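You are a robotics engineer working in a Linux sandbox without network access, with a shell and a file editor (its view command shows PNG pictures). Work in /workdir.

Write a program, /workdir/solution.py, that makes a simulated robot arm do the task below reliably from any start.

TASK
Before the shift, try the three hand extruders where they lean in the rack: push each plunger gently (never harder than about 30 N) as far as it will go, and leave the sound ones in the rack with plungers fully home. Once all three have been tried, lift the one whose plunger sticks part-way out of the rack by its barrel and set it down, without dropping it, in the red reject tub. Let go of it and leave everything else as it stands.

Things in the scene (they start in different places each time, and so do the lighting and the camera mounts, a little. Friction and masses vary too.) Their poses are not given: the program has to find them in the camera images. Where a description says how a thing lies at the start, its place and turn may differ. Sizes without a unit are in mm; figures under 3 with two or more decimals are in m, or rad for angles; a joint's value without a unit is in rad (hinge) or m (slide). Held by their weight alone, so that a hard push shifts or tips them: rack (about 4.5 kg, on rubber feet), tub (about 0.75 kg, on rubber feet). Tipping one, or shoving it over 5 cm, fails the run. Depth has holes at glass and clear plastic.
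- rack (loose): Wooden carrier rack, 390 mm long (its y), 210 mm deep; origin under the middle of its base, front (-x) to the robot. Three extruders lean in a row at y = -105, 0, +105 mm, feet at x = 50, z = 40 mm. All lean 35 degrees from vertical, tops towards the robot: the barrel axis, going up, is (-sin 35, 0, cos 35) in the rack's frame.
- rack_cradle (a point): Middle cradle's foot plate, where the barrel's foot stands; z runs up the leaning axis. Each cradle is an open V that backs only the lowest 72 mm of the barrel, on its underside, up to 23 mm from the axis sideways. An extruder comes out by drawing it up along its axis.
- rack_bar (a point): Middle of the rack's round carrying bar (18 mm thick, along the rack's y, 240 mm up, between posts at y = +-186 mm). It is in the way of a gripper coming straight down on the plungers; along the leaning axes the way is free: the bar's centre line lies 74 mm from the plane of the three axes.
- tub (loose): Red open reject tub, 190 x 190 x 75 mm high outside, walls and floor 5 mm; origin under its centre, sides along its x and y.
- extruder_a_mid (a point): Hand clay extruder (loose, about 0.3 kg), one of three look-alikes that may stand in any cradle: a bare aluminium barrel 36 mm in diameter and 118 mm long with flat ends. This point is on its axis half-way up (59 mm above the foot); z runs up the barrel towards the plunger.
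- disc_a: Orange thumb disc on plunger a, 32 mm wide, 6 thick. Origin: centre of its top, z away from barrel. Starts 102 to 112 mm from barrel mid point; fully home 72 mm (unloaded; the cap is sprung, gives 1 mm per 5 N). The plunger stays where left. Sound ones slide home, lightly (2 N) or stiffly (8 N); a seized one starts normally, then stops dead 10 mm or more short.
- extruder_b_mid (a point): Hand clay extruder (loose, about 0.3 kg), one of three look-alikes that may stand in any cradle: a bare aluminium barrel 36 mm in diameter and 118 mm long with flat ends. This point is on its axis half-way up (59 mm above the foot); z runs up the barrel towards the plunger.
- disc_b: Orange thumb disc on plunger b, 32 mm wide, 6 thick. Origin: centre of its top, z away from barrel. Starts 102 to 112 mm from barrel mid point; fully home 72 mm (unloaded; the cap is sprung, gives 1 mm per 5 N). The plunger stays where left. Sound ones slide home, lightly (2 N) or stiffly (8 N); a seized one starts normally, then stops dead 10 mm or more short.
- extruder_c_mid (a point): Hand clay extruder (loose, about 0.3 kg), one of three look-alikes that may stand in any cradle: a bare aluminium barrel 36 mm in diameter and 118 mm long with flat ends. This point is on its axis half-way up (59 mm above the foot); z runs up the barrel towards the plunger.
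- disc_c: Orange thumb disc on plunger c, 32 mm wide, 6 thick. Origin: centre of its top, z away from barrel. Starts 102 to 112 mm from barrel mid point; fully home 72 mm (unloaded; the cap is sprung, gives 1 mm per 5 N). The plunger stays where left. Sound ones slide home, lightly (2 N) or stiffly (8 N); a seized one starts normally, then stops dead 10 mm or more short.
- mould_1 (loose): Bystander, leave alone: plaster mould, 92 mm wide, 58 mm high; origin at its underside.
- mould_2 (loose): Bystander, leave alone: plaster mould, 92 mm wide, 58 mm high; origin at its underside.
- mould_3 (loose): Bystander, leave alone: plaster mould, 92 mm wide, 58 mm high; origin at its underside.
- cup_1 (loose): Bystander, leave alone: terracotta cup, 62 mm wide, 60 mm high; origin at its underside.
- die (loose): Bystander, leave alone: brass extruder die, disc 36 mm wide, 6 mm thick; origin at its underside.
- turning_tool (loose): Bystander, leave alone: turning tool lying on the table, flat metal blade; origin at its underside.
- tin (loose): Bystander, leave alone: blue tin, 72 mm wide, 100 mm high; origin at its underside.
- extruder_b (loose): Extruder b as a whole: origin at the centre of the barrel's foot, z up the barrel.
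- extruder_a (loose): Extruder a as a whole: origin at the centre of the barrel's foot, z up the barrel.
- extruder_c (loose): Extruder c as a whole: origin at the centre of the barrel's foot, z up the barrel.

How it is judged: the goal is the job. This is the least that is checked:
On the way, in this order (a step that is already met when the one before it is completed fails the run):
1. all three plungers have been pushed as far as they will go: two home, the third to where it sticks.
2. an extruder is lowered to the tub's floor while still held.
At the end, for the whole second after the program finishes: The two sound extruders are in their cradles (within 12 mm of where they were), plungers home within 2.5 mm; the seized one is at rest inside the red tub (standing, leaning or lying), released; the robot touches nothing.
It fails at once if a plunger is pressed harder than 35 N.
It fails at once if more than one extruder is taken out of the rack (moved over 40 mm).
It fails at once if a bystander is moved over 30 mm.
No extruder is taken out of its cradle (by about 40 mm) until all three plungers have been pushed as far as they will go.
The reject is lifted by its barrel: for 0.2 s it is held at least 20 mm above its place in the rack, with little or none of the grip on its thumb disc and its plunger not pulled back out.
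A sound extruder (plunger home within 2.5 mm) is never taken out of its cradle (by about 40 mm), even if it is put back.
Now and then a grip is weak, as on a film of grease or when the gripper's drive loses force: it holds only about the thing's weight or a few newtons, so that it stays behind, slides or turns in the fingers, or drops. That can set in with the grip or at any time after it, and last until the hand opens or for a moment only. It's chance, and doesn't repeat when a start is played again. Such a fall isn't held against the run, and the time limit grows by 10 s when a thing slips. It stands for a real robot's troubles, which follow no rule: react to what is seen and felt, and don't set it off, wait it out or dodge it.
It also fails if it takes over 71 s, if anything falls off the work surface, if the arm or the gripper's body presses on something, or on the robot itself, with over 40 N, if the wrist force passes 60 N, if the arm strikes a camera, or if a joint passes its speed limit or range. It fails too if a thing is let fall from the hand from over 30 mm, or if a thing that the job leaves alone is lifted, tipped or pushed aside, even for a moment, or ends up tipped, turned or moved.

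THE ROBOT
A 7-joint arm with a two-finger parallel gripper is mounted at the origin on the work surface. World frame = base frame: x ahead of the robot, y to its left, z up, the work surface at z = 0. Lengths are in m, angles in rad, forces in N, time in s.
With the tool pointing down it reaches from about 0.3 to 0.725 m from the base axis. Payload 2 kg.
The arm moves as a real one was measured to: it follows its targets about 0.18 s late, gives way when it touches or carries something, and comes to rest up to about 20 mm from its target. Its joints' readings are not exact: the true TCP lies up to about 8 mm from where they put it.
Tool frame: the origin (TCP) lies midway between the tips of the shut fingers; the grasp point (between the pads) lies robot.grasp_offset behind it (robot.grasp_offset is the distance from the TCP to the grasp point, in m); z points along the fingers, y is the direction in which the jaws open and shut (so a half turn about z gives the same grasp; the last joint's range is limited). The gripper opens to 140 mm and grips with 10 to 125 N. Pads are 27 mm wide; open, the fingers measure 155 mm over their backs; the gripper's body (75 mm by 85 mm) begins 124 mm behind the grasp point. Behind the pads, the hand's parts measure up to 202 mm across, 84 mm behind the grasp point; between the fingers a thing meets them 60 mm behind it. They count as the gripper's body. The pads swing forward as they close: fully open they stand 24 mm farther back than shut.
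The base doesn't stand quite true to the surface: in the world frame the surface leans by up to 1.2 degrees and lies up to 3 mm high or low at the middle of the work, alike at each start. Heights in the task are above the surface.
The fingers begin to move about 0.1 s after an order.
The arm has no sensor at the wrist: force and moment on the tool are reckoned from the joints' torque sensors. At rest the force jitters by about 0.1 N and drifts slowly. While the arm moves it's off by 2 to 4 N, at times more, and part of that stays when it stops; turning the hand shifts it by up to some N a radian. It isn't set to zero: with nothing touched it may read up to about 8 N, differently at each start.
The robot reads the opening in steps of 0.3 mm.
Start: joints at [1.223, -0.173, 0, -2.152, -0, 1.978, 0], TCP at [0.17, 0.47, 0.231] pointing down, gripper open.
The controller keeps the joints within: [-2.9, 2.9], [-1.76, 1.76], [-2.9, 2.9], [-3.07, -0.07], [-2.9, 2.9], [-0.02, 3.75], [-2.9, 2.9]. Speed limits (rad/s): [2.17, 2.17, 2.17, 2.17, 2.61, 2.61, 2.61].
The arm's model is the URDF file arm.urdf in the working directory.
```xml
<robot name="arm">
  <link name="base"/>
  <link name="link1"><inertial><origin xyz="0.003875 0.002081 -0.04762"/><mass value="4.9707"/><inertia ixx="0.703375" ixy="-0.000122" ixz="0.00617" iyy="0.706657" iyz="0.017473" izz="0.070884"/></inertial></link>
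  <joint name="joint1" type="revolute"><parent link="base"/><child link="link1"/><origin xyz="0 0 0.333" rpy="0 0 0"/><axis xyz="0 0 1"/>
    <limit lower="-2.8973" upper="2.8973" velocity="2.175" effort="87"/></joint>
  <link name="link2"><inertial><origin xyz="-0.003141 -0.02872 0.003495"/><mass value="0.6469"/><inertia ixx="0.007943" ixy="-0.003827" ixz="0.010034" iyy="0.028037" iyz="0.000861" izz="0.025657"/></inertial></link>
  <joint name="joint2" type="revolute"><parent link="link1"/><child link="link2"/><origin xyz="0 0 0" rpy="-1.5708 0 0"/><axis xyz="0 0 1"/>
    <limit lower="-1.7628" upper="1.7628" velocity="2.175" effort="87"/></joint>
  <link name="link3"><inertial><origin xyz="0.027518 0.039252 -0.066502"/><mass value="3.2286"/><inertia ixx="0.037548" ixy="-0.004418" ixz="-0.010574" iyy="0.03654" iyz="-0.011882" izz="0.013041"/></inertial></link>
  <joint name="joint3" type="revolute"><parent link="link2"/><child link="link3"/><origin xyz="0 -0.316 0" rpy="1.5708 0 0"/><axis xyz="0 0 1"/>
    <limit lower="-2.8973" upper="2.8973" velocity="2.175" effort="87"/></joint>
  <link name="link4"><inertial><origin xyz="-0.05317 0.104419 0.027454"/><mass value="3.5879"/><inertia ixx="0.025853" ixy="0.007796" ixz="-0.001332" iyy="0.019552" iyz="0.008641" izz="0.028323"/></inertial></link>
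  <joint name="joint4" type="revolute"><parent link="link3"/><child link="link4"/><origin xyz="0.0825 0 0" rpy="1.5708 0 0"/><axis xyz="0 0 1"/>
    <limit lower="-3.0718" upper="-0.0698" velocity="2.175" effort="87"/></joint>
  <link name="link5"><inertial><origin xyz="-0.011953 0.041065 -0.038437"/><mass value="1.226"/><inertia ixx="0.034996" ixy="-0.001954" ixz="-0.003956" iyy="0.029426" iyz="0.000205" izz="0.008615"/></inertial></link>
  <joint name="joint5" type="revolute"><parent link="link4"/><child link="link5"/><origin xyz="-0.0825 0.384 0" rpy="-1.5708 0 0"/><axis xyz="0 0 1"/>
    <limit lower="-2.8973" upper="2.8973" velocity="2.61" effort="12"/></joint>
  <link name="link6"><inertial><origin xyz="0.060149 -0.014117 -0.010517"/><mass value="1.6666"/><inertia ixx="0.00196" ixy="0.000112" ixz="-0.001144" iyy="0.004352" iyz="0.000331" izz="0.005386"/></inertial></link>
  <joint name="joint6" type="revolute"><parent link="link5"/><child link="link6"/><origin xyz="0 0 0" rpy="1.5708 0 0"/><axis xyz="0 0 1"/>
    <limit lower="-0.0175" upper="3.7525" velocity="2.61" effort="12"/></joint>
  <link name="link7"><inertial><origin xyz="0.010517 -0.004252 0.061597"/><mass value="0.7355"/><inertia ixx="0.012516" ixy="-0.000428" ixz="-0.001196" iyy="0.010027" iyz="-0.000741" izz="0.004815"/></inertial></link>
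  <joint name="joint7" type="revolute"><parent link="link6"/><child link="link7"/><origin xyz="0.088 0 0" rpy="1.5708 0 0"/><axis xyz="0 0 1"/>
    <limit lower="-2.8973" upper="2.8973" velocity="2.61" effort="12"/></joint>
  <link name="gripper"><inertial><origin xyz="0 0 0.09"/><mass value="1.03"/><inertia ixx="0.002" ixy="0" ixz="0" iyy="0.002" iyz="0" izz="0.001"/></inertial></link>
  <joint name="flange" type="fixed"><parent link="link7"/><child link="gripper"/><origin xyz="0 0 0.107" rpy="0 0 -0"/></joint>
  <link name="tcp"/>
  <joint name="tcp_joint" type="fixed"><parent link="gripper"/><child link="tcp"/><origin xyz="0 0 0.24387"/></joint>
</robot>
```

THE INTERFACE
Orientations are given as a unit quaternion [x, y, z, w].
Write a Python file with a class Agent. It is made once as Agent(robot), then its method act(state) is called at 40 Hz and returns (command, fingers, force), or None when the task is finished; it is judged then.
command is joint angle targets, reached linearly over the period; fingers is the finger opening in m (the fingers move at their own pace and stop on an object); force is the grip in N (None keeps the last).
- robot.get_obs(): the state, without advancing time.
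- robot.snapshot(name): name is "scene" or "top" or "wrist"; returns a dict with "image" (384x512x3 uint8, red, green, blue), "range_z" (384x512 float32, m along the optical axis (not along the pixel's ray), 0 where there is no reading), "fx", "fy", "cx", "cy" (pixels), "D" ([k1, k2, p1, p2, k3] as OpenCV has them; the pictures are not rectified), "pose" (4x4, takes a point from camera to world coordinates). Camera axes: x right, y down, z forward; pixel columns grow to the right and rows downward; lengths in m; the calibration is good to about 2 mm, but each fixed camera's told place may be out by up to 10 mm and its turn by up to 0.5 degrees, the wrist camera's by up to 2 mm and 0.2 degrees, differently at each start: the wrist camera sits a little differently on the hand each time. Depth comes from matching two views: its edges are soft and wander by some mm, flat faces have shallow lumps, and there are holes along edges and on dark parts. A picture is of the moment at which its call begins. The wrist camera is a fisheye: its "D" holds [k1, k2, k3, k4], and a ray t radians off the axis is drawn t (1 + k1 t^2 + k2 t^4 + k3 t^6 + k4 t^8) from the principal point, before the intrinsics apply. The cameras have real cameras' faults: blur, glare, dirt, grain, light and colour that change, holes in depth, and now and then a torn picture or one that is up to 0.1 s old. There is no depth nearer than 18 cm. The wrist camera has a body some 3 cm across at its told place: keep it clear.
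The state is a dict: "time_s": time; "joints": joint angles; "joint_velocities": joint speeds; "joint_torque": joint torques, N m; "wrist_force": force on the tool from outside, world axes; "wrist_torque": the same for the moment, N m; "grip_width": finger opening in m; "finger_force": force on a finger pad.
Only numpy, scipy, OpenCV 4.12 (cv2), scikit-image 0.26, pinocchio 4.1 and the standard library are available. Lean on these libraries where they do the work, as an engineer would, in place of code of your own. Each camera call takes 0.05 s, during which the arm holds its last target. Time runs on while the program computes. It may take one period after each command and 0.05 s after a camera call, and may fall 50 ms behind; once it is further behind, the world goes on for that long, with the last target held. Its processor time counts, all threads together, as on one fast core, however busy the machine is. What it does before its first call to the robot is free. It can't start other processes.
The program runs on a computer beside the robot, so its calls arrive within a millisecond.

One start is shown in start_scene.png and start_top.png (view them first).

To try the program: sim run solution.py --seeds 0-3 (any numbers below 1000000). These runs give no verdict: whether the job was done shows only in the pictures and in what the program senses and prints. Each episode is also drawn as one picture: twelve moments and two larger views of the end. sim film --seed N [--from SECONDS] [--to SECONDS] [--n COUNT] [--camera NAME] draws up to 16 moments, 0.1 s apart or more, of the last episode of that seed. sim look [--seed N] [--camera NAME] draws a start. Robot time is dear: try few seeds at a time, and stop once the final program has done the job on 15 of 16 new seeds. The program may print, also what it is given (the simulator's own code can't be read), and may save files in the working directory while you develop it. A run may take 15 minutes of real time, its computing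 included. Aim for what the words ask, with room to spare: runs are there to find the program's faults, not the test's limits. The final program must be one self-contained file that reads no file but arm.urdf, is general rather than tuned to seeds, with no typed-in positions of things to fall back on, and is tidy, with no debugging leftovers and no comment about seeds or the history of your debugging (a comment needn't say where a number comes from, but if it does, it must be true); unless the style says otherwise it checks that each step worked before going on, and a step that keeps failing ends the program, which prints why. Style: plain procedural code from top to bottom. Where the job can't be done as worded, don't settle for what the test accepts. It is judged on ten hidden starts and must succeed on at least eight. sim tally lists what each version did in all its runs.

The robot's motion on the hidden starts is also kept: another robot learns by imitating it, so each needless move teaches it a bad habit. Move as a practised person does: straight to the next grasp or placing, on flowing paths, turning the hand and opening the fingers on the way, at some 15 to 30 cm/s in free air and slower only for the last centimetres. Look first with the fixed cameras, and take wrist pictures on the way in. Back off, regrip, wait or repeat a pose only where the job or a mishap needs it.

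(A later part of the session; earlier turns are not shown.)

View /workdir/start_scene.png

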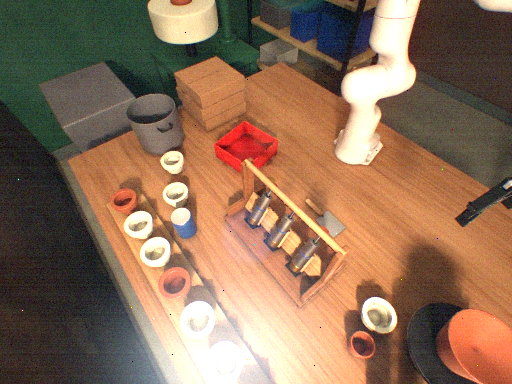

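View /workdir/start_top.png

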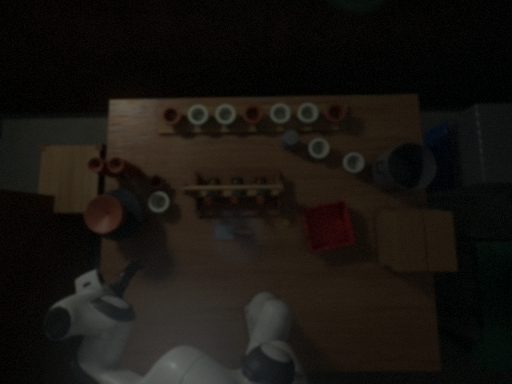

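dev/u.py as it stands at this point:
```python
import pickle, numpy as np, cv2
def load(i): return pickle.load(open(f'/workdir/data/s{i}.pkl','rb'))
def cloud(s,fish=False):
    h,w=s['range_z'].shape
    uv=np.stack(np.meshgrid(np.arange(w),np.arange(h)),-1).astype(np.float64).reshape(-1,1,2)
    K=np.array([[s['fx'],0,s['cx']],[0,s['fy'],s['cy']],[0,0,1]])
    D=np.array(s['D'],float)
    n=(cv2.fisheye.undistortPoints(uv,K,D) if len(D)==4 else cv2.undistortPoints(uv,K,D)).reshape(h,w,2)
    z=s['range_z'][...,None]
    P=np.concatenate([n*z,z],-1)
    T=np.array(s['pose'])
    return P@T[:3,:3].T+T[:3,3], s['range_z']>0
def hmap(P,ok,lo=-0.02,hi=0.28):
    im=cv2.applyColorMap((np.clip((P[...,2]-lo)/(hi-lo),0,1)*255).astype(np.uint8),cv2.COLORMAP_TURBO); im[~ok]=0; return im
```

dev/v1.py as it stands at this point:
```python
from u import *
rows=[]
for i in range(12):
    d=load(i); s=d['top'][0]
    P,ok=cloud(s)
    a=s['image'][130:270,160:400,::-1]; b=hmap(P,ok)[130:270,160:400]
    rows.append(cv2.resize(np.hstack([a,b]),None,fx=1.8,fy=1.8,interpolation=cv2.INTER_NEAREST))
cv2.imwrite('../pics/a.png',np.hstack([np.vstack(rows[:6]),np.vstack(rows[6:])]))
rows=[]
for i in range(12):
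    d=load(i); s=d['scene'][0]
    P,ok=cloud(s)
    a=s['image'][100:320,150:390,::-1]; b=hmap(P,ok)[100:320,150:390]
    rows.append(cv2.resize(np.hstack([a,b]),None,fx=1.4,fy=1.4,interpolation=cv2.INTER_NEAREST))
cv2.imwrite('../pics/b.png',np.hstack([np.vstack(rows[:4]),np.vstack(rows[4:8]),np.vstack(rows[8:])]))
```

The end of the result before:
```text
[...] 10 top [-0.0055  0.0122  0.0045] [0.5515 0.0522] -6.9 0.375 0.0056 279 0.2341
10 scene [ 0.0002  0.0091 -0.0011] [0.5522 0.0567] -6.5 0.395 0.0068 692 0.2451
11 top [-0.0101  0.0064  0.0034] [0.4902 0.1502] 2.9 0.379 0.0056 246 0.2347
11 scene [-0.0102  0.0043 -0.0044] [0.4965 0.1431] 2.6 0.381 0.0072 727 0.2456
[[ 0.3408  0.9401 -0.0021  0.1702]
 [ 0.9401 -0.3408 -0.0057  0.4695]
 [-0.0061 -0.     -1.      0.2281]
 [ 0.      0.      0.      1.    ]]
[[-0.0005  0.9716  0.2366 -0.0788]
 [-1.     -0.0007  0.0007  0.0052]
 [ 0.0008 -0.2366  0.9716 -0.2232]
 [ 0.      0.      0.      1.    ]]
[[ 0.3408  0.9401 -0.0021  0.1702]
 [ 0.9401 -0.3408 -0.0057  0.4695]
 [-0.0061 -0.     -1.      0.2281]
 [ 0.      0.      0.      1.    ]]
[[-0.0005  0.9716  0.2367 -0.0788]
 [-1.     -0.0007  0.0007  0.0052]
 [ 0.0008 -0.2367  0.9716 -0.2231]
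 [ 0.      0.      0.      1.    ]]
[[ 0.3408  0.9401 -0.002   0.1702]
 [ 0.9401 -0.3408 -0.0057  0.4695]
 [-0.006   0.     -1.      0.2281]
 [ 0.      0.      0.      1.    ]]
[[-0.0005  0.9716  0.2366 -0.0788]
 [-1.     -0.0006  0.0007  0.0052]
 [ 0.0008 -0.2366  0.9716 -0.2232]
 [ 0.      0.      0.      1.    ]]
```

```bash
cd /workdir/dev; cat > exp1.py <<'E'
import pickle, time, collections, numpy as np, cv2, pinocchio as pin
from scipy.spatial.transform import Rotation as Rot
DT=0.025
M=pin.buildModelFromUrdf('arm.urdf'); D=M.createData(); F=M.getFrameId('tcp')
def fk(q):
    pin.framesForwardKinematics(M,D,q); return D.oMf[F].translation.copy(),D.oMf[F].rotation.copy()
def ik(q,p,R):
    q=q.copy()
    for _ in range(3):
        p0,R0=fk(q); e=np.r_[p-p0,pin.log3(R@R0.T)]
        J=pin.computeFrameJacobian(M,D,q,F,pin.LOCAL_WORLD_ALIGNED)
        Ji=J.T@np.linalg.inv(J@J.T+1e-5*np.eye(6)); n=np.zeros(7); n[2]=-0.02*q[2]
        q+=Ji@e+n-Ji@(J@n)
    return q
def cloud(s):
    h,w=s['range_z'].shape
    u,v=np.meshgrid(np.arange(w),np.arange(h)); z=s['range_z']
    P=np.stack([(u-s['cx'])/s['fx']*z,(v-s['cy'])/s['fy']*z,z],-1)[z>0]; T=np.array(s['pose'])
    return P@T[:3,:3].T+T[:3,3]
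def rack(s):
    P=cloud(s); p=P[(abs(P[:,2])<0.03)&(P[:,0]>0.2)&(P[:,0]<0.75)&(abs(P[:,1])<0.45)]; z=np.median(p[:,2])
    q=P[(P[:,2]-z>0.22)&(P[:,2]-z<0.265)&(P[:,0]>0.35)&(P[:,0]<0.75)&(P[:,1]>-0.22)&(P[:,1]<0.43),:2]
    mu=q.mean(0); v=np.linalg.svd(q-mu,full_matrices=False)[2]; a=v[0]*np.sign(v[0,1]); t=(q-mu)@a; lo,hi=np.percentile(t,[1,99])
    return np.r_[mu+a*(lo+hi)/2,0],np.arctan2(-a[0],a[1])
class Agent:
    def __init__(s,r): s.r=r; s.g=s.run(); s.log=[]; s.pics=[]; s.w=0.0
    def act(s,st):
        s.st=st; c=next(s.g,None)
        if c is None: pickle.dump((s.log,s.pics,s.meta),open('/workdir/data/e1_%d.pkl'%(time.time_ns()//1000000),'wb'))
        else: s.log.append((st,c[0].copy()))
        return c
    def go(s,p,R,T):
        p0,R0=fk(s.q); w=pin.log3(R@R0.T); n=int(T/DT)
        for i in range(1,n+1):
            u=i/n; u=u*u*(3-2*u); s.q=ik(s.q,p0+(p-p0)*u,pin.exp3(w*u)@R0); yield s.q,s.w,40
    def wait(s,T):
        for i in range(int(T/DT)): yield s.q,s.w,40
    def pic(s): s.pics.append((s.r.get_obs(),s.r.snapshot('wrist')))
    def run(s):
        o,yaw=rack(s.r.snapshot('top')); s.meta=(o,yaw); s.q=s.st['joints'].copy()
        Rr=Rot.from_euler('z',yaw).as_matrix(); a=Rr@[-np.sin(.611),0,np.cos(.611)]; y=Rr[:,1]
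        R=np.c_[np.cross(-y,-a),-y,-a]; foot=lambda k:o+Rr@[0.05,k*0.105,0.04]
        yield from s.go(foot(1)+0.30*a,R,2.2)
        s.pic(); yield from s.wait(0.8); s.pic()
        yield from s.go(foot(1)+0.215*a,R,1.0); s.pic(); yield from s.wait(0.8); s.pic()
        yield from s.go(foot(0)+0.215*a,R,1.0); yield from s.wait(0.8); s.pic()
        yield from s.go(foot(0)+0.245*a,R,1.5); yield from s.wait(0.5)
        yield from s.go(foot(0)+0.215*a,R,1.5); yield from s.wait(0.5)
        s.w=0.065
        yield from s.go(foot(-1)+0.215*a,R,1.0); yield from s.wait(0.8); s.pic()
        print(s.q)
E
cd ..; sim run dev/exp1.py --seeds 0-1; ls data pics
```

```text
seed 0: ran (14.05 s)
  peaks (forces smoothed over 0.04 s; joint_speed as a share of its limit): {'wrist_N': 0.9, 'joint_speed': 0.23}
  printed:
    [ 0.25673679 -0.61498265 -0.25329442 -2.87530073 -0.25870808  2.87677333
      0.09264015]
seed 1: ran (14.05 s)
  peaks (forces smoothed over 0.04 s; joint_speed as a share of its limit): {'wrist_N': 1.05, 'joint_speed': 0.32}
  printed:
    [-0.0207196  -0.92709016 -0.27125782 -3.04600497 -0.21923014  2.73282289
     -0.05215744]
seed 0 drawn, picture: /workdir/pics/film_14_0.png
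seed 1 drawn, picture: /workdir/pics/film_14_1.png
2 run
data:
e1_1799223215347.pkl
e1_1799223217582.pkl
s0.pkl
s1.pkl
s10.pkl
s11.pkl
s2.pkl
s3.pkl
s4.pkl
s5.pkl
s6.pkl
s7.pkl
s8.pkl
s9.pkl

pics:
a.png
b.png
film_14_0.png
film_14_1.png
look_1.png
look_2.png
look_3.png
look_4.png
```

```bash
cd /workdir/dev; cat >> u.py <<'E'
import pinocchio as pin, glob
np.set_printoptions(precision=4,suppress=True,linewidth=170)
M=pin.buildModelFromUrdf('/workdir/arm.urdf'); D=M.createData(); F=M.getFrameId('tcp')
def fk(q):
    pin.framesForwardKinematics(M,D,np.array(q)); return D.oMf[F].translation.copy(),D.oMf[F].rotation.copy()
COL=[(0,0,220),(0,160,0),(220,0,0),(0,160,200),(200,0,200),(160,160,0),(0,0,0)]
def plot(t,panels,fn,W=1500,H=230):
    ims=[]
    for name,Y in panels:
        Y=np.asarray(Y,float).reshape(len(t),-1); im=np.full((H,W,3),255,np.uint8)
        lo,hi=np.nanmin(Y),np.nanmax(Y); hi+=1e-9
        X=lambda x:(70+(x-t[0])/(t[-1]-t[0])*(W-80)); Yp=lambda y:(H-18-(y-lo)/(hi-lo)*(H-36))
        st=10**np.floor(np.log10((hi-lo)/2)); st*= 5 if (hi-lo)/st>15 else (2 if (hi-lo)/st>8 else 1)
        for y in np.arange(np.ceil(lo/st)*st,hi,st):
            cv2.line(im,(70,int(Yp(y))),(W,int(Yp(y))),(220,220,220)); cv2.putText(im,'%.4g'%round(y,8),(2,int(Yp(y))+4),0,0.4,(0,0,0))
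        for x in np.arange(np.ceil(t[0]),t[-1],1):
            cv2.line(im,(int(X(x)),0),(int(X(x)),H),(220,220,220)); cv2.putText(im,'%d'%x,(int(X(x)),H-3),0,0.4,(0,0,0))
        for k in range(Y.shape[1]):
            cv2.polylines(im,[np.c_[X(np.array(t)),Yp(np.nan_to_num(Y[:,k]))].round().astype(np.int32)],False,COL[k%7],1,cv2.LINE_AA)
        cv2.putText(im,name,(80,14),0,0.5,(0,0,0)); ims.append(im)
    cv2.imwrite(fn,np.vstack(ims))
E
cat > v3.py <<'E'
from u import *
fs=sorted(glob.glob('../data/e1_*'))
rows=[];P=[]
for f in fs:
    log,pics,meta=pickle.load(open(f,'rb'))
    t=np.array([l[0]['time_s'] for l in log]); q=np.array([l[0]['joints'] for l in log]); c=np.array([l[1] for l in log])
    cl=np.array([np.interp(t-0.18,t+0.025,c[:,j]) for j in range(7)]).T
    pm=np.array([fk(x)[0] for x in q]); pc=np.array([fk(x)[0] for x in cl])
    P+=[('q-cmd(lag) mrad',(q-cl)*1e3),('p-cmd mm',(pm-pc)*1e3),('F',[l[0]['wrist_force'] for l in log])]
    if f==fs[0]: P=[('cmd',c-c[-1])]+P
    for k in (1,3,5):
        s=pics[k][1]; z=s['range_z']; im=cv2.applyColorMap((np.clip((z-0.18)/0.35,0,1)*255).astype(np.uint8),cv2.COLORMAP_TURBO); im[z==0]=0
        rows.append(np.hstack([s['image'][...,::-1],im]))
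plot(t,P,'../pics/a.png')
cv2.imwrite('../pics/b.png',np.hstack([np.vstack(rows[:3]),np.vstack(rows[3:])]))
E
python v3.py
```

View /workdir/pics/a.png

View /workdir/pics/b.png

View /workdir/pics/film_14_1.png

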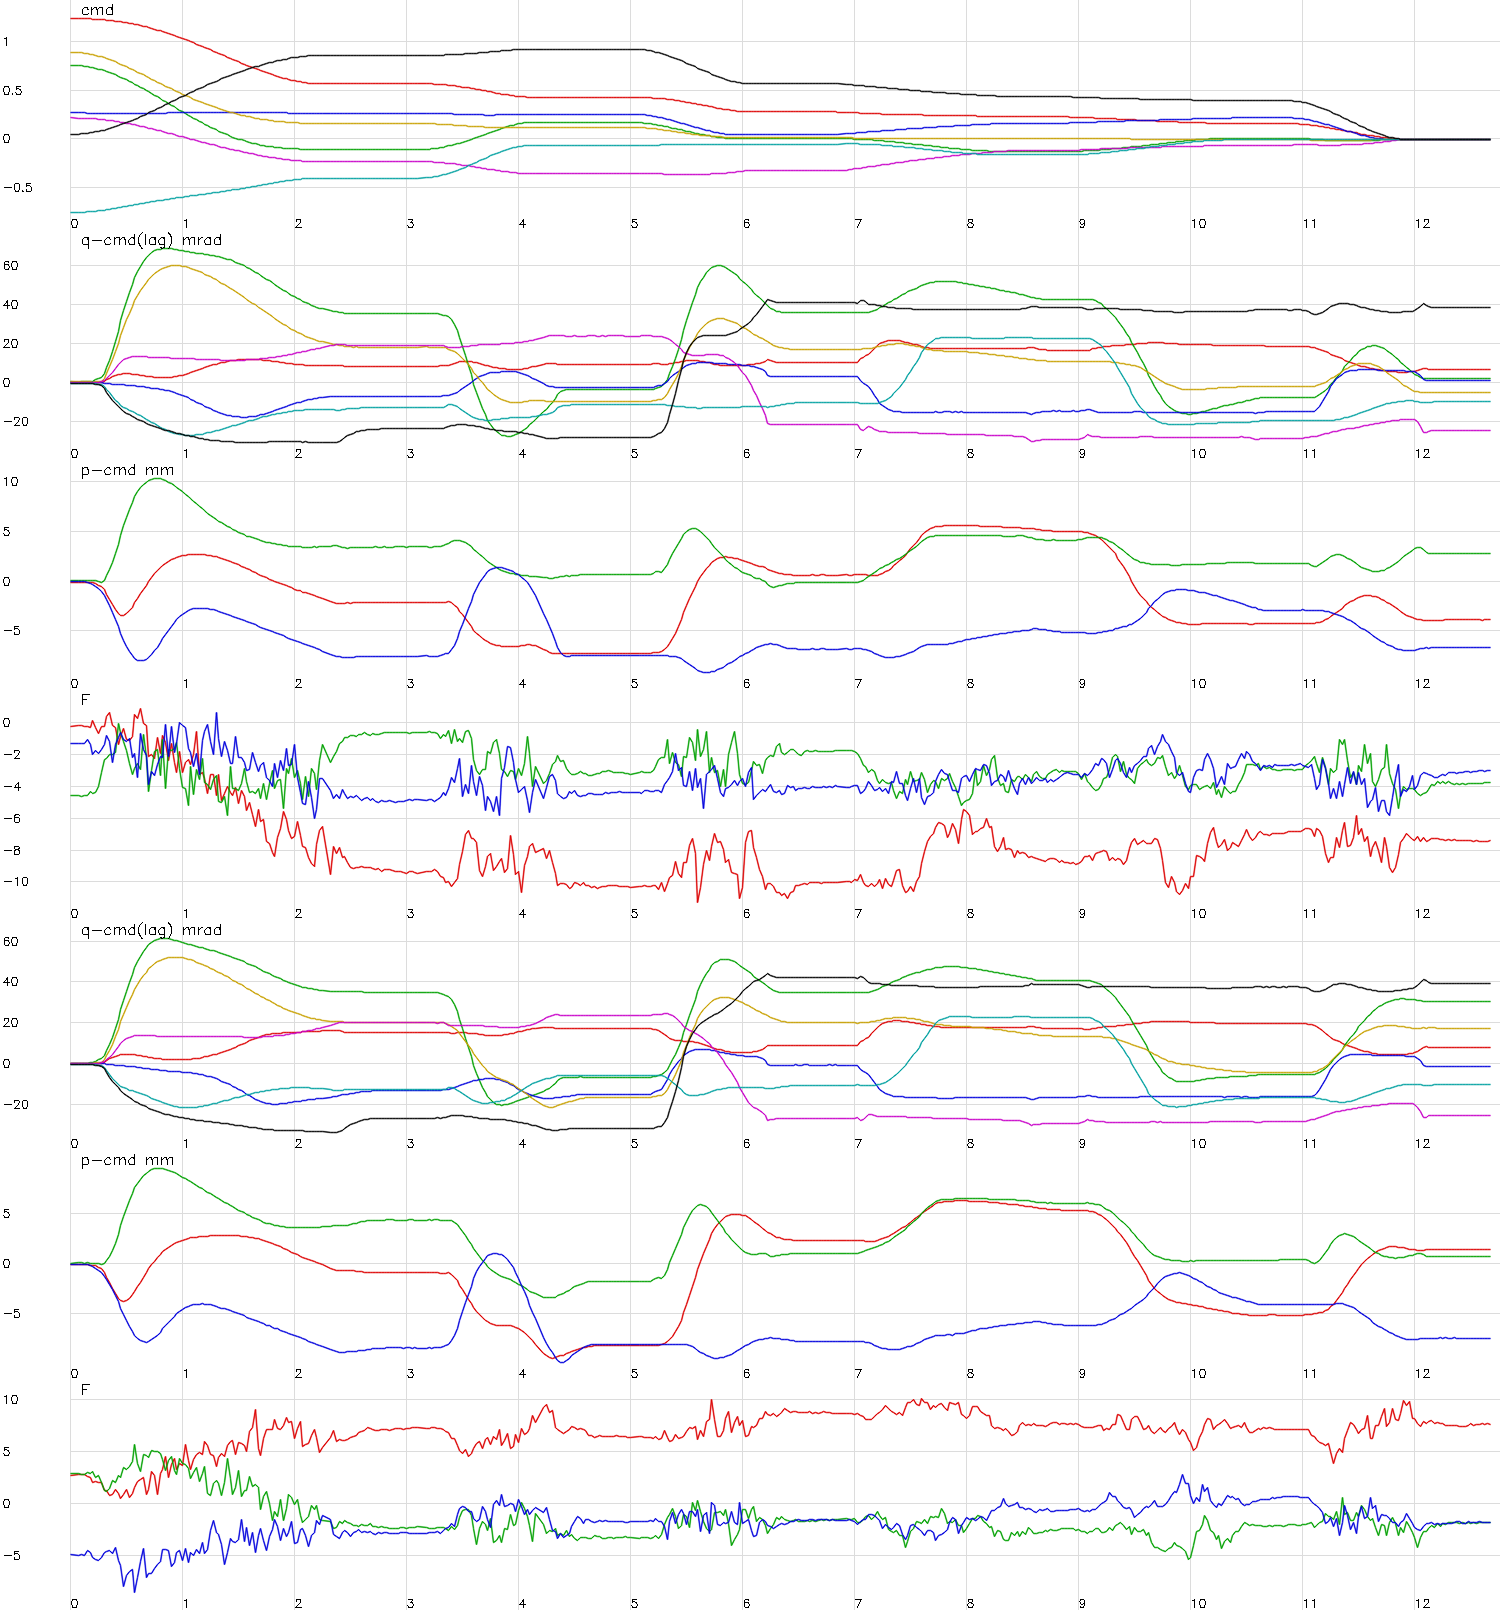

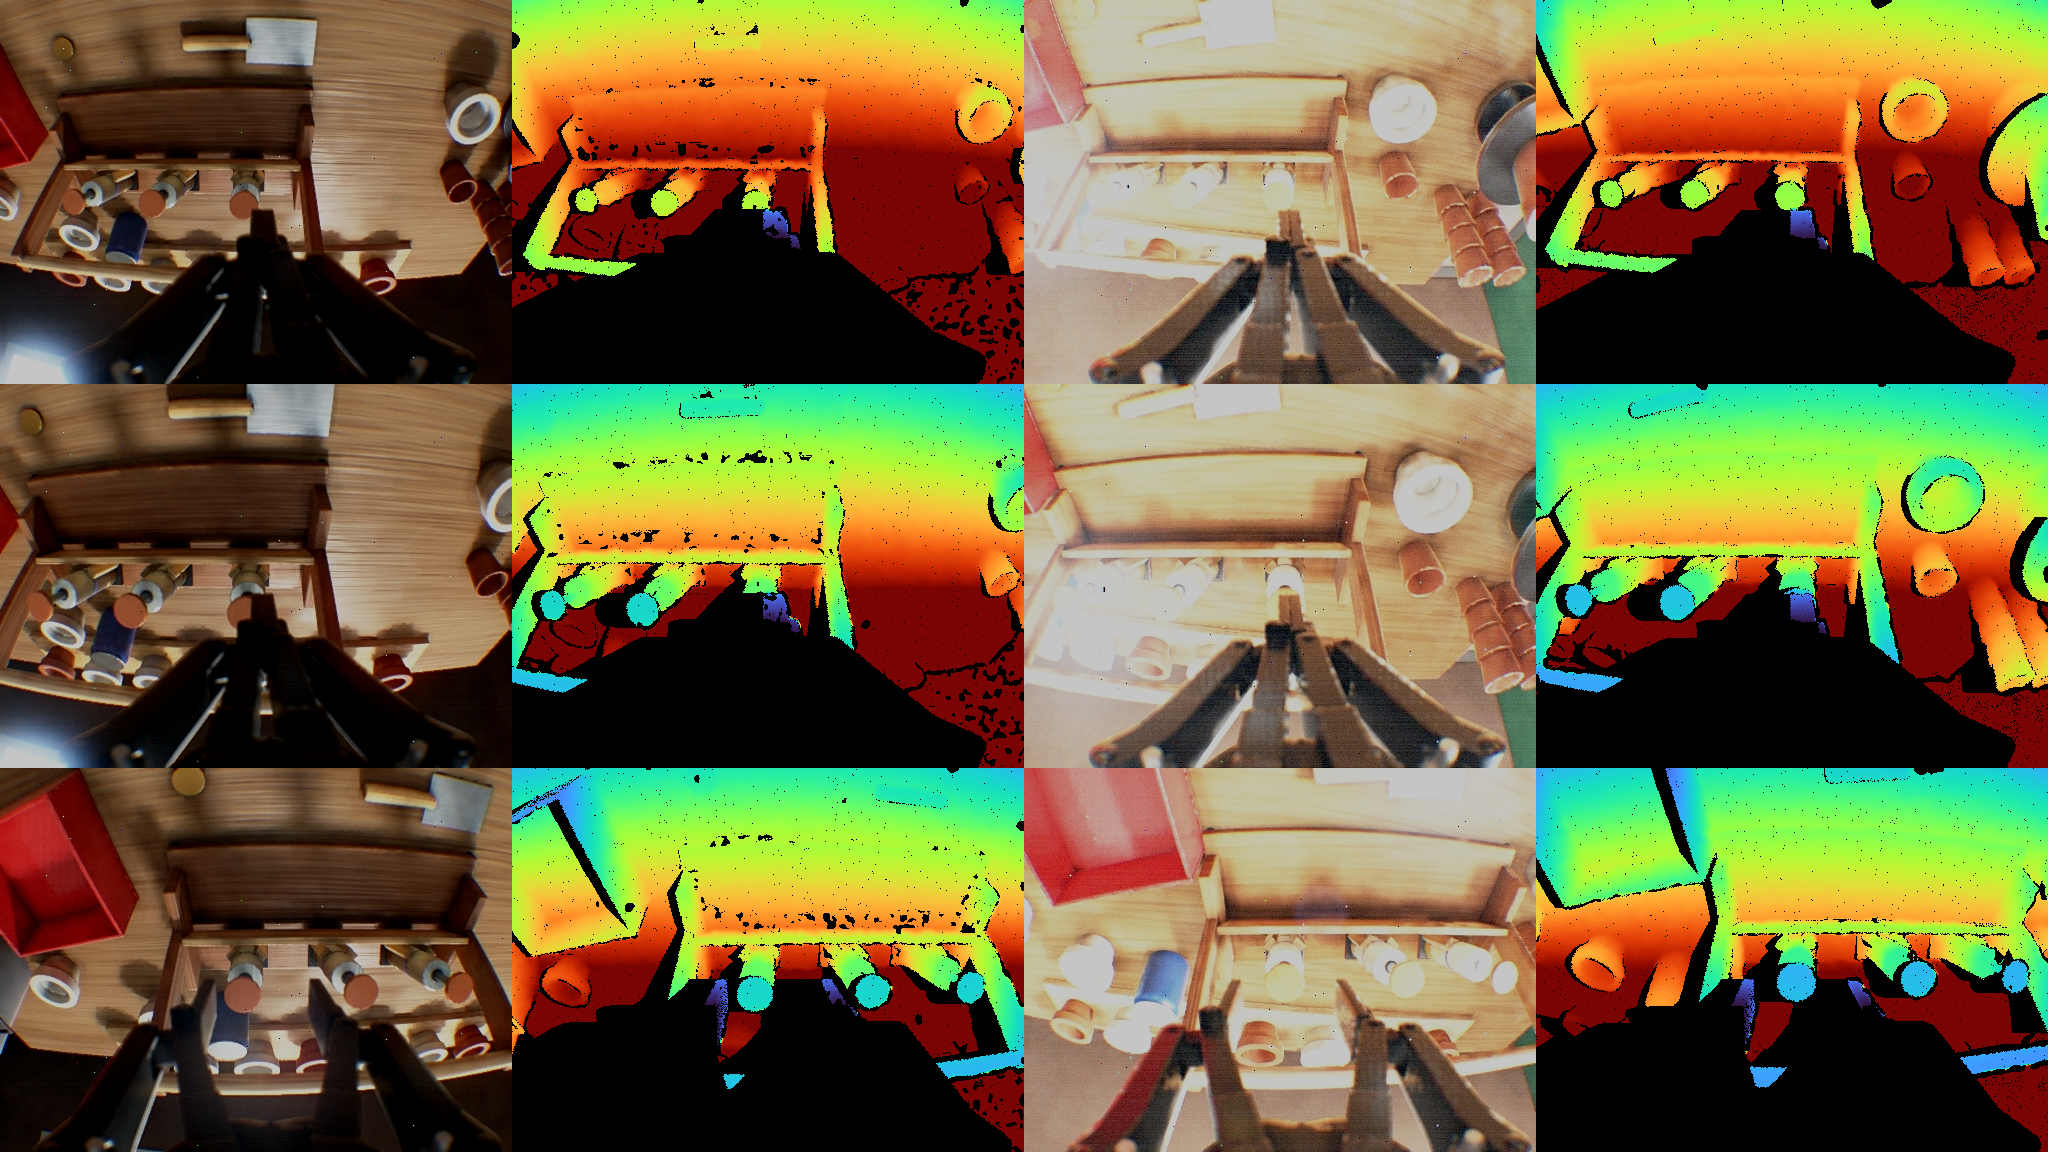

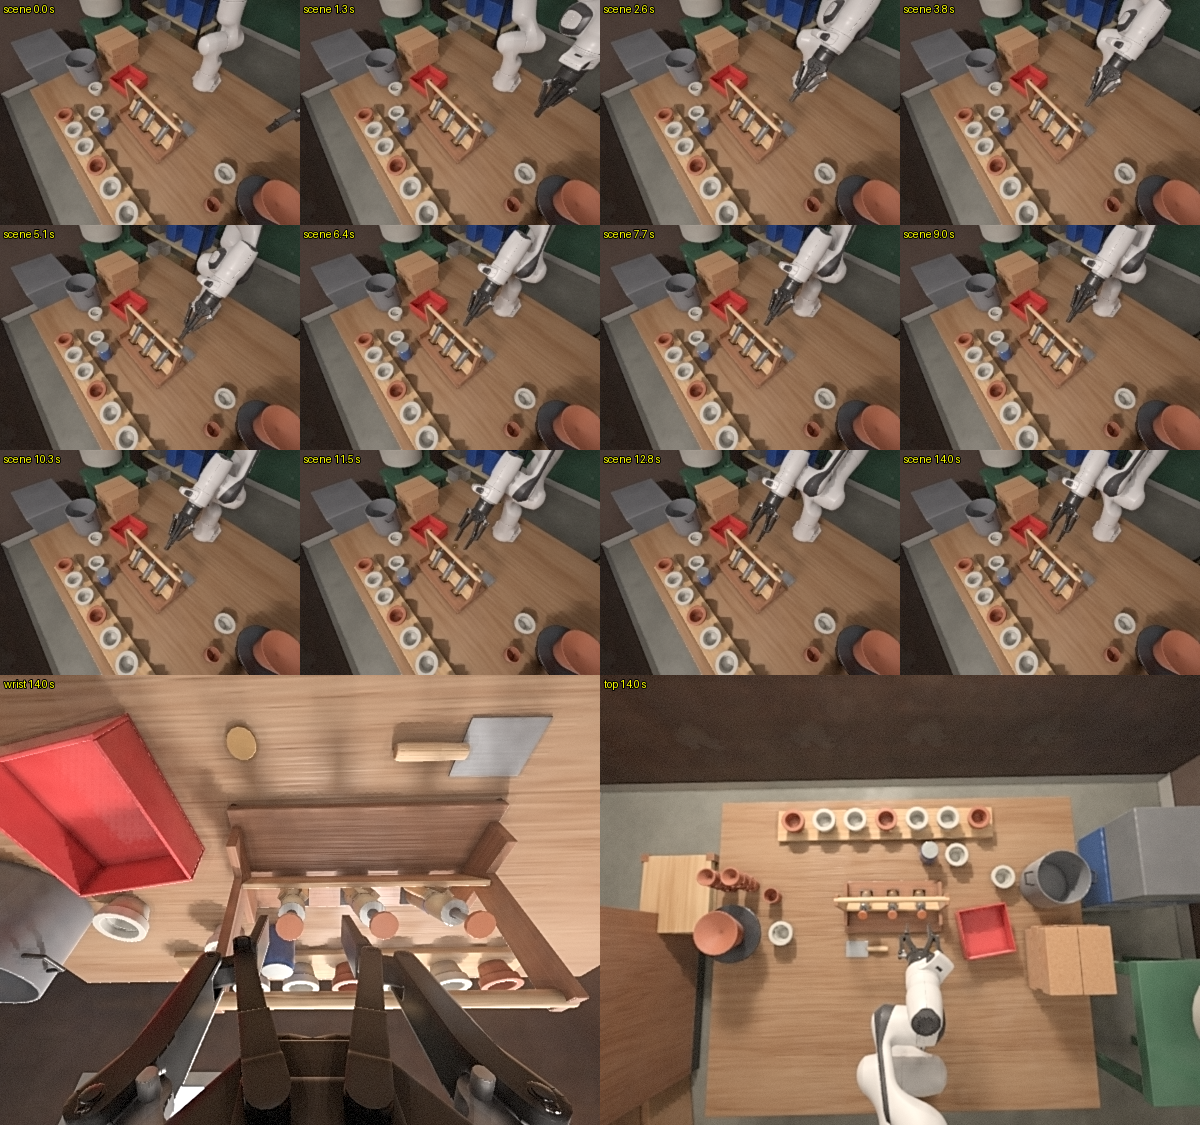

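```bash
cd /workdir/dev; cat > v4.py <<'E'
from u import *
from scipy.ndimage import gaussian_filter1d as g
fs=sorted(glob.glob('../data/e1_*'))
Kq=np.diag([40,30,50,25,35,25,10.]);Kqd=np.diag([4,6,5,5,3,2,1.])
FL=M.getFrameId('gripper')
P=[]
for Kx0,fr in ((750,FL),(400,FL),(750,F)):
  for delay in (0.0,0.025,0.05,0.075):
    R=[];V=[];Q=[]
    for f in fs:
        log,pics,meta=pickle.load(open(f,'rb'))
        t=np.array([l[0]['time_s'] for l in log]); q=np.array([l[0]['joints'] for l in log]); c=np.array([l[1] for l in log]); v=np.array([l[0]['joint_velocities'] for l in log])
        cl=np.array([np.interp(t-delay,t+0.025,c[:,j]) for j in range(7)]).T
        acc=np.gradient(g(v,2,axis=0),t,axis=0)
        for i in range(len(t)):
            J=pin.computeFrameJacobian(M,D,q[i],fr,pin.LOCAL_WORLD_ALIGNED)
            K=Kq+J.T@np.diag([Kx0]*3+[15]*3)@J; Kd=Kqd+J.T@np.diag([37]*3+[2]*3)@J
            R.append(K@(cl[i]-q[i])-Kd@v[i]-pin.crba(M,D,q[i])@acc[i]); V.append(v[i]); Q.append(pin.computeGeneralizedGravity(M,D,q[i]).copy())
    R=np.array(R);V=np.array(V);Q=np.array(Q); res=[];co=[]
    for j in range(7):
        m=abs(V[:,j])>0.02; A=np.c_[np.sign(V[m,j]),V[m,j],np.ones(m.sum())]
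        x=np.linalg.lstsq(A,R[m,j],rcond=None)[0]; res.append((A@x-R[m,j]).std()); co.append(x)
    print(Kx0,fr,delay,np.array(res)); 
    if delay==0.025: print(np.array(co).T); P.append((str(Kx0),R[:len(t)]))
plot(t,P+[('v',V[:len(t)])],'../pics/a.png',H=330)
E
python v4.py
```

View /workdir/pics/a.png

```text
750 17 0.0 [1.9548 1.4616 1.3606 1.1316 0.3158 0.3986 0.1982]
750 17 0.025 [1.4905 1.1822 1.0027 0.905  0.2403 0.3633 0.1263]
[[ 0.8379  1.7531  1.6353  1.7826  0.8028  0.411   0.528 ]
 [10.7443  6.5359  6.1116  3.061   2.6798 -0.6542  0.8206]
 [-0.8379 -1.5519 -1.48    1.7792  0.0884  0.0654  0.0727]]
750 17 0.05 [1.0573 0.9259 0.6642 0.6828 0.1706 0.3308 0.0606]
750 17 0.075 [0.6648 0.6988 0.3532 0.4715 0.1083 0.3025 0.0346]
400 17 0.0 [0.7343 0.6829 0.6346 0.3927 0.1706 0.1339 0.1982]
400 17 0.025 [0.4383 0.494  0.4038 0.263  0.1139 0.0918 0.1263]
[[ 0.5088  1.2384  0.9486  0.9636  0.8352  0.5464  0.528 ]
 [ 4.7307  2.4218  3.216   1.5532  1.6023  0.8091  0.8206]
 [-0.5088 -1.2745 -0.3299  1.1118  0.0558  0.1163  0.0727]]
400 17 0.05 [0.1666 0.3281 0.1983 0.1477 0.0633 0.0597 0.0606]
400 17 0.075 [0.1205 0.2077 0.1239 0.1076 0.0282 0.0514 0.0346]
750 19 0.0 [2.7655 1.1821 2.0623 2.0607 1.3132 1.5819 0.1982]
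750 19 0.025 [2.1434 1.0325 1.6531 1.7661 1.0595 1.4282 0.1263]
[[ 0.8692  1.8661  2.1042  2.8951  0.5389  0.7296  0.528 ]
 [20.3722  0.8942  0.8798  5.0573 12.803  -1.1256  0.8206]
 [-0.8692 -1.9896 -1.7894  4.9574 -0.8766 -0.2088  0.0727]]
750 19 0.05 [1.5606 0.9042 1.2603 1.4791 0.8162 1.2778 0.0606]
750 19 0.075 [1.0288 0.8036 0.889  1.2107 0.5839 1.1342 0.0346]
```

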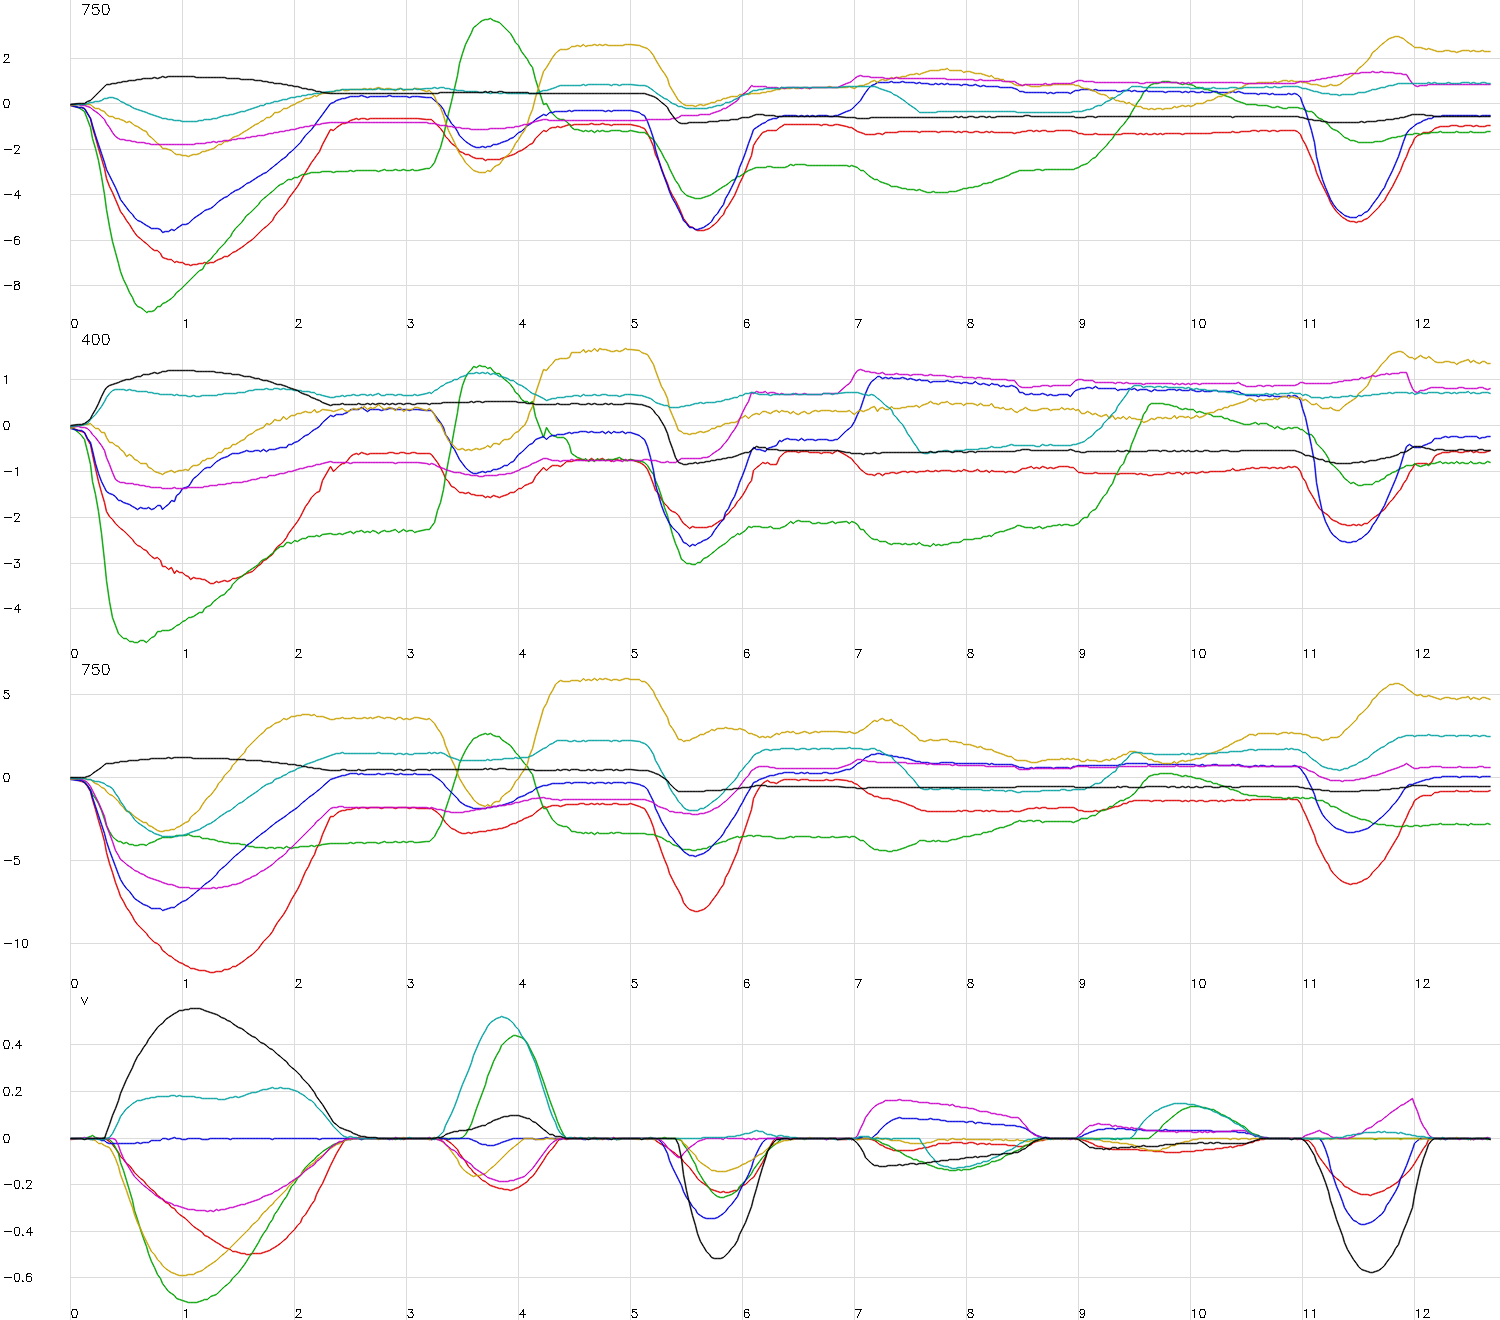

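```bash
cd /workdir/dev; cat > v5.py <<'E'
from u import *
from scipy.spatial.transform import Rotation as Rot
Kq=np.diag([40,30,50,25,35,25,10.]); FL=M.getFrameId('gripper')
def ik(q,p,R,n=200):
    q=q.copy()
    for _ in range(n):
        p0,R0=fk(q); e=np.r_[p-p0,pin.log3(R@R0.T)]*0.3
        J=pin.computeFrameJacobian(M,D,q,F,pin.LOCAL_WORLD_ALIGNED)
        Ji=J.T@np.linalg.inv(J@J.T+1e-5*np.eye(6)); n=np.zeros(7); n[2]=-0.05*q[2]; n[4]=-0.02*q[4]
        q+=Ji@e+n-Ji@(J@n)
    return q
for o,yaw in (((0.46,0.03),0),((0.467,0.134),7),((0.52,0.03),0),((0.626,0.1),-11),((0.484,0.223),18),((0.54,0.157),-9)):
  for tilt in (35,28,22):
    Rr=Rot.from_euler('z',yaw,degrees=True).as_matrix(); a=Rr@[-np.sin(.611),0,np.cos(.611)]; y=Rr[:,1]; n=np.cross(y,a)
    z=Rr@[np.sin(np.radians(tilt)),0,-np.cos(np.radians(tilt))]; R=np.c_[np.cross(-y,z),-y,z]
    out=[]
    for k in (1,0,-1):
        for s in (0.28,0.19,0.08):
            q=ik(np.array([0.3,-0.4,0,-2.5,0,2.5,0.]),np.r_[o,0]+Rr@[0.05,k*0.105,0.04]+s*a,R); out.append(q[3])
    J=pin.computeFrameJacobian(M,D,q,FL,pin.LOCAL_WORLD_ALIGNED); K=Kq+J.T@np.diag([400]*3+[15]*3)@J
    Jt=pin.computeFrameJacobian(M,D,q,F,pin.LOCAL_WORLD_ALIGNED); C=Jt@np.linalg.inv(K)@Jt.T; B=np.c_[n,y,a]
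    print(o,tilt,np.round(out,2),'defl mm',(B.T@C[:3,:3]@a*20e3).round(1),'deg',np.degrees(C[3:,:3]@a*20).round(1),np.diag(B.T@C[:3,:3]@B*1e3).round(1))
for f in sorted(glob.glob('../data/e1_*')):
    log,pics,(o,yaw)=pickle.load(open(f,'rb'))
    Rr=Rot.from_euler('z',yaw).as_matrix(); a=Rr@[-np.sin(.611),0,np.cos(.611)]; y=Rr[:,1]; n=np.cross(y,a); B=np.c_[n,y,a]
    for st,s in pics:
        P,ok=cloud(s); L=(P[ok]-o-Rr@[0.05,0,0.04])@B; out=[]
        for k in (1,0,-1):
            p=L[(np.hypot(L[:,0],L[:,1]-k*0.105)<0.035)&(L[:,2]>0.14)&(L[:,2]<0.185)]
            if len(p)<20: out.append(None); continue
            p=p[abs(p[:,2]-np.median(p[:,2]))<0.005]
            c,r=cv2.minEnclosingCircle(p[:,:2].astype(np.float32)*1000)
            out.append(f"{len(p):4d} {(p.mean(0)*1e3-[0,105*k,0]).round(1)} sd{(p.std(0)*1e3).round(1)}")
        print(*out,sep=' | ')
E
python v5.py
```

```text
(0.46, 0.03) 35 [-3.01 -3.08 -3.   -3.1  -3.19 -3.1  -3.08 -3.16 -3.07] defl mm [19.5 -0.6 15. ] deg [ 0.4 -3.3 -0.2] [4.3 2.9 0.8]
(0.46, 0.03) 28 [-2.9  -2.96 -2.9  -2.98 -3.05 -2.99 -2.95 -3.03 -2.97] defl mm [15.1 -1.3 15.5] deg [ 0.2 -2.4 -0.1] [4.2 2.6 0.8]
(0.46, 0.03) 22 [-2.8  -2.86 -2.81 -2.87 -2.94 -2.89 -2.85 -2.92 -2.87] defl mm [10.3 -1.6 16.7] deg [ 0.1 -1.5 -0.1] [4.2 2.5 0.8]
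(0.467, 0.134) 35 [-2.92 -2.96 -2.87 -3.05 -3.11 -3.01 -3.08 -3.14 -3.04] defl mm [18.5  0.6 17.3] deg [ 0.7 -3.1 -0. ] [4.4 2.8 0.9]
(0.467, 0.134) 28 [-2.81 -2.85 -2.75 -2.92 -2.98 -2.91 -2.95 -3.01 -2.93] defl mm [14.2 -0.1 16.8] deg [ 0.4 -2.1 -0. ] [4.3 2.5 0.8]
(0.467, 0.134) 22 [-2.71 -2.75 -2.69 -2.81 -2.87 -2.81 -2.84 -2.89 -2.83] defl mm [ 9.6 -0.5 17.7] deg [ 0.2 -1.3 -0. ] [4.3 2.4 0.9]
(0.52, 0.03) 35 [-2.92 -2.94 -2.83 -3.01 -3.03 -2.91 -2.98 -3.01 -2.89] defl mm [18.6  2.8 15.9] deg [ 1.2 -3.1  0.2] [4.4 3.3 0.8]
(0.52, 0.03) 28 [-2.8  -2.82 -2.71 -2.87 -2.9  -2.81 -2.85 -2.88 -2.78] defl mm [14.2 -0.4 19.3] deg [ 0.4 -2.2 -0. ] [4.2 3.  1. ]
(0.52, 0.03) 22 [-2.69 -2.72 -2.63 -2.76 -2.79 -2.71 -2.74 -2.77 -2.69] defl mm [ 9.2 -1.3 20.6] deg [ 0.2 -1.2 -0. ] [4.2 2.7 1. ]
(0.626, 0.1) 35 [-2.42 -2.38 -2.23 -2.64 -2.6  -2.39 -2.79 -2.76 -2.49] defl mm [17.   7.4 25.3] deg [ 0.3 -2.7  0.7] [3.9 4.1 1.3]
(0.626, 0.1) 28 [-2.32 -2.3  -2.18 -2.53 -2.51 -2.37 -2.66 -2.64 -2.51] defl mm [13.2  3.5 24.3] deg [-0.3 -1.8  0.2] [4.  3.3 1.2]
(0.626, 0.1) 22 [-2.22 -2.21 -2.11 -2.42 -2.4  -2.3  -2.54 -2.53 -2.42] defl mm [ 8.4  2.9 25. ] deg [-0.1 -0.9  0.1] [4.1 3.1 1.3]
(0.484, 0.223) 35 [-2.86 -2.87 -2.75 -2.98 -2.99 -2.87 -2.99 -3.   -2.88] defl mm [18.   3.  19.1] deg [ 1.8 -2.5  0.2] [4.4 3.  1. ]
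(0.484, 0.223) 28 [-2.74 -2.76 -2.63 -2.84 -2.86 -2.76 -2.85 -2.87 -2.77] defl mm [13.5  0.2 20. ] deg [ 0.9 -1.8  0. ] [4.3 2.8 1. ]
(0.484, 0.223) 22 [-2.63 -2.65 -2.56 -2.73 -2.75 -2.67 -2.74 -2.76 -2.67] defl mm [ 8.8 -0.7 20.9] deg [ 0.4 -1.  -0. ] [4.2 2.7 1. ]
(0.54, 0.157) 35 [-2.51 -2.51 -2.39 -2.76 -2.77 -2.59 -2.94 -2.97 -2.86] defl mm [18.7  2.6 12. ] deg [-1.1 -3.   0.3] [4.1 3.8 0.6]
(0.54, 0.157) 28 [-2.43 -2.44 -2.35 -2.66 -2.68 -2.57 -2.82 -2.85 -2.74] defl mm [14.9  3.7 19.4] deg [-0.5 -2.5  0.2] [4.  3.3 1. ]
(0.54, 0.157) 22 [-2.35 -2.37 -2.3  -2.56 -2.59 -2.51 -2.71 -2.74 -2.67] defl mm [ 9.8  3.2 20.8] deg [-0.3 -1.4  0.1] [4.  2.9 1. ]
 289 [  5.2 -15.4 166.7] sd[3.8 7.6 1.3] |  505 [ 11.9 -14.7 164.1] sd[7.4 7.8 1.2] |  351 [ 11.4 -15.  163.7] sd[7.2 7.5 1.2]
 347 [  6.4 -16.2 166.9] sd[4.8 7.4 1.2] |  492 [ 11.5 -15.1 164.1] sd[7.1 7.9 1.2] |  348 [ 11.2 -15.  163.5] sd[7.2 7.4 1.3]
 101 [ -1.9 -17.2 166.5] sd[3.  6.9 1.6] |  720 [  9.4 -13.7 164.3] sd[7.8 7.4 1. ] |  489 [ 10.5 -12.6 163.4] sd[7.2 7.9 1.1]
None |  734 [  9.  -13.4 164.4] sd[7.4 7.5 1. ] |  499 [  9.8 -12.1 163.3] sd[7.2 8.  1.3]
 832 [  8.1 -15.5 166.5] sd[7.4 7.6 1. ] |   86 [ -1.5 -19.9 163.5] sd[3.3 6.1 1.6] |  724 [  9.7 -14.1 163.4] sd[7.4 7.3 1. ]
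 618 [  8.2 -16.6 165.7] sd[7.7 8.2 1.1] |  803 [  8.7 -16.2 163.4] sd[7.3 7.8 1. ] |  924 [  9.9 -14.6 163.1] sd[7.4 7.7 1. ]
 507 [ -1.5  -3.4 177.6] sd[6.3 7.4 1.2] |  538 [ -0.4  -2.3 174.1] sd[7.5 7.4 1.1] |  427 [ -0.3  -0.7 177.4] sd[7.6 7.6 1.2]
 566 [ -0.2  -3.7 177.7] sd[6.9 7.3 1.1] |  545 [ -0.5  -2.2 174.1] sd[7.4 7.5 1.1] |  425 [ -0.1  -0.8 177.3] sd[7.5 7.7 1.2]
 178 [-11.9  -1.2 177.6] sd[2.7 7.1 1.8] |  825 [ -2.3  -0.  173.7] sd[7.4 7.8 1. ] |  562 [ -2.4   1.2 176.8] sd[7.4 7.9 1.1]
  44 [-13.5  -0.  174.4] sd[2.8 6.7 2.9] |  865 [ -2.5   0.  173.7] sd[7.5 7.8 1. ] |  578 [ -2.1   0.8 176.6] sd[7.5 7.7 1.2]
 901 [ -2.7  -3.  176.8] sd[7.2 7.9 1. ] |  434 [ -9.9  -1.4 173.2] sd[3.8 7.8 1.4] |  898 [ -2.5   0.  176.5] sd[7.4 7.7 1. ]
 579 [ -2.8  -5.7 175.8] sd[7.7 7.8 1.3] |  851 [ -2.5  -4.3 172.5] sd[7.3 7.6 1.1] | 1103 [ -1.7  -1.7 176.3] sd[7.6 7.7 0.9]
```

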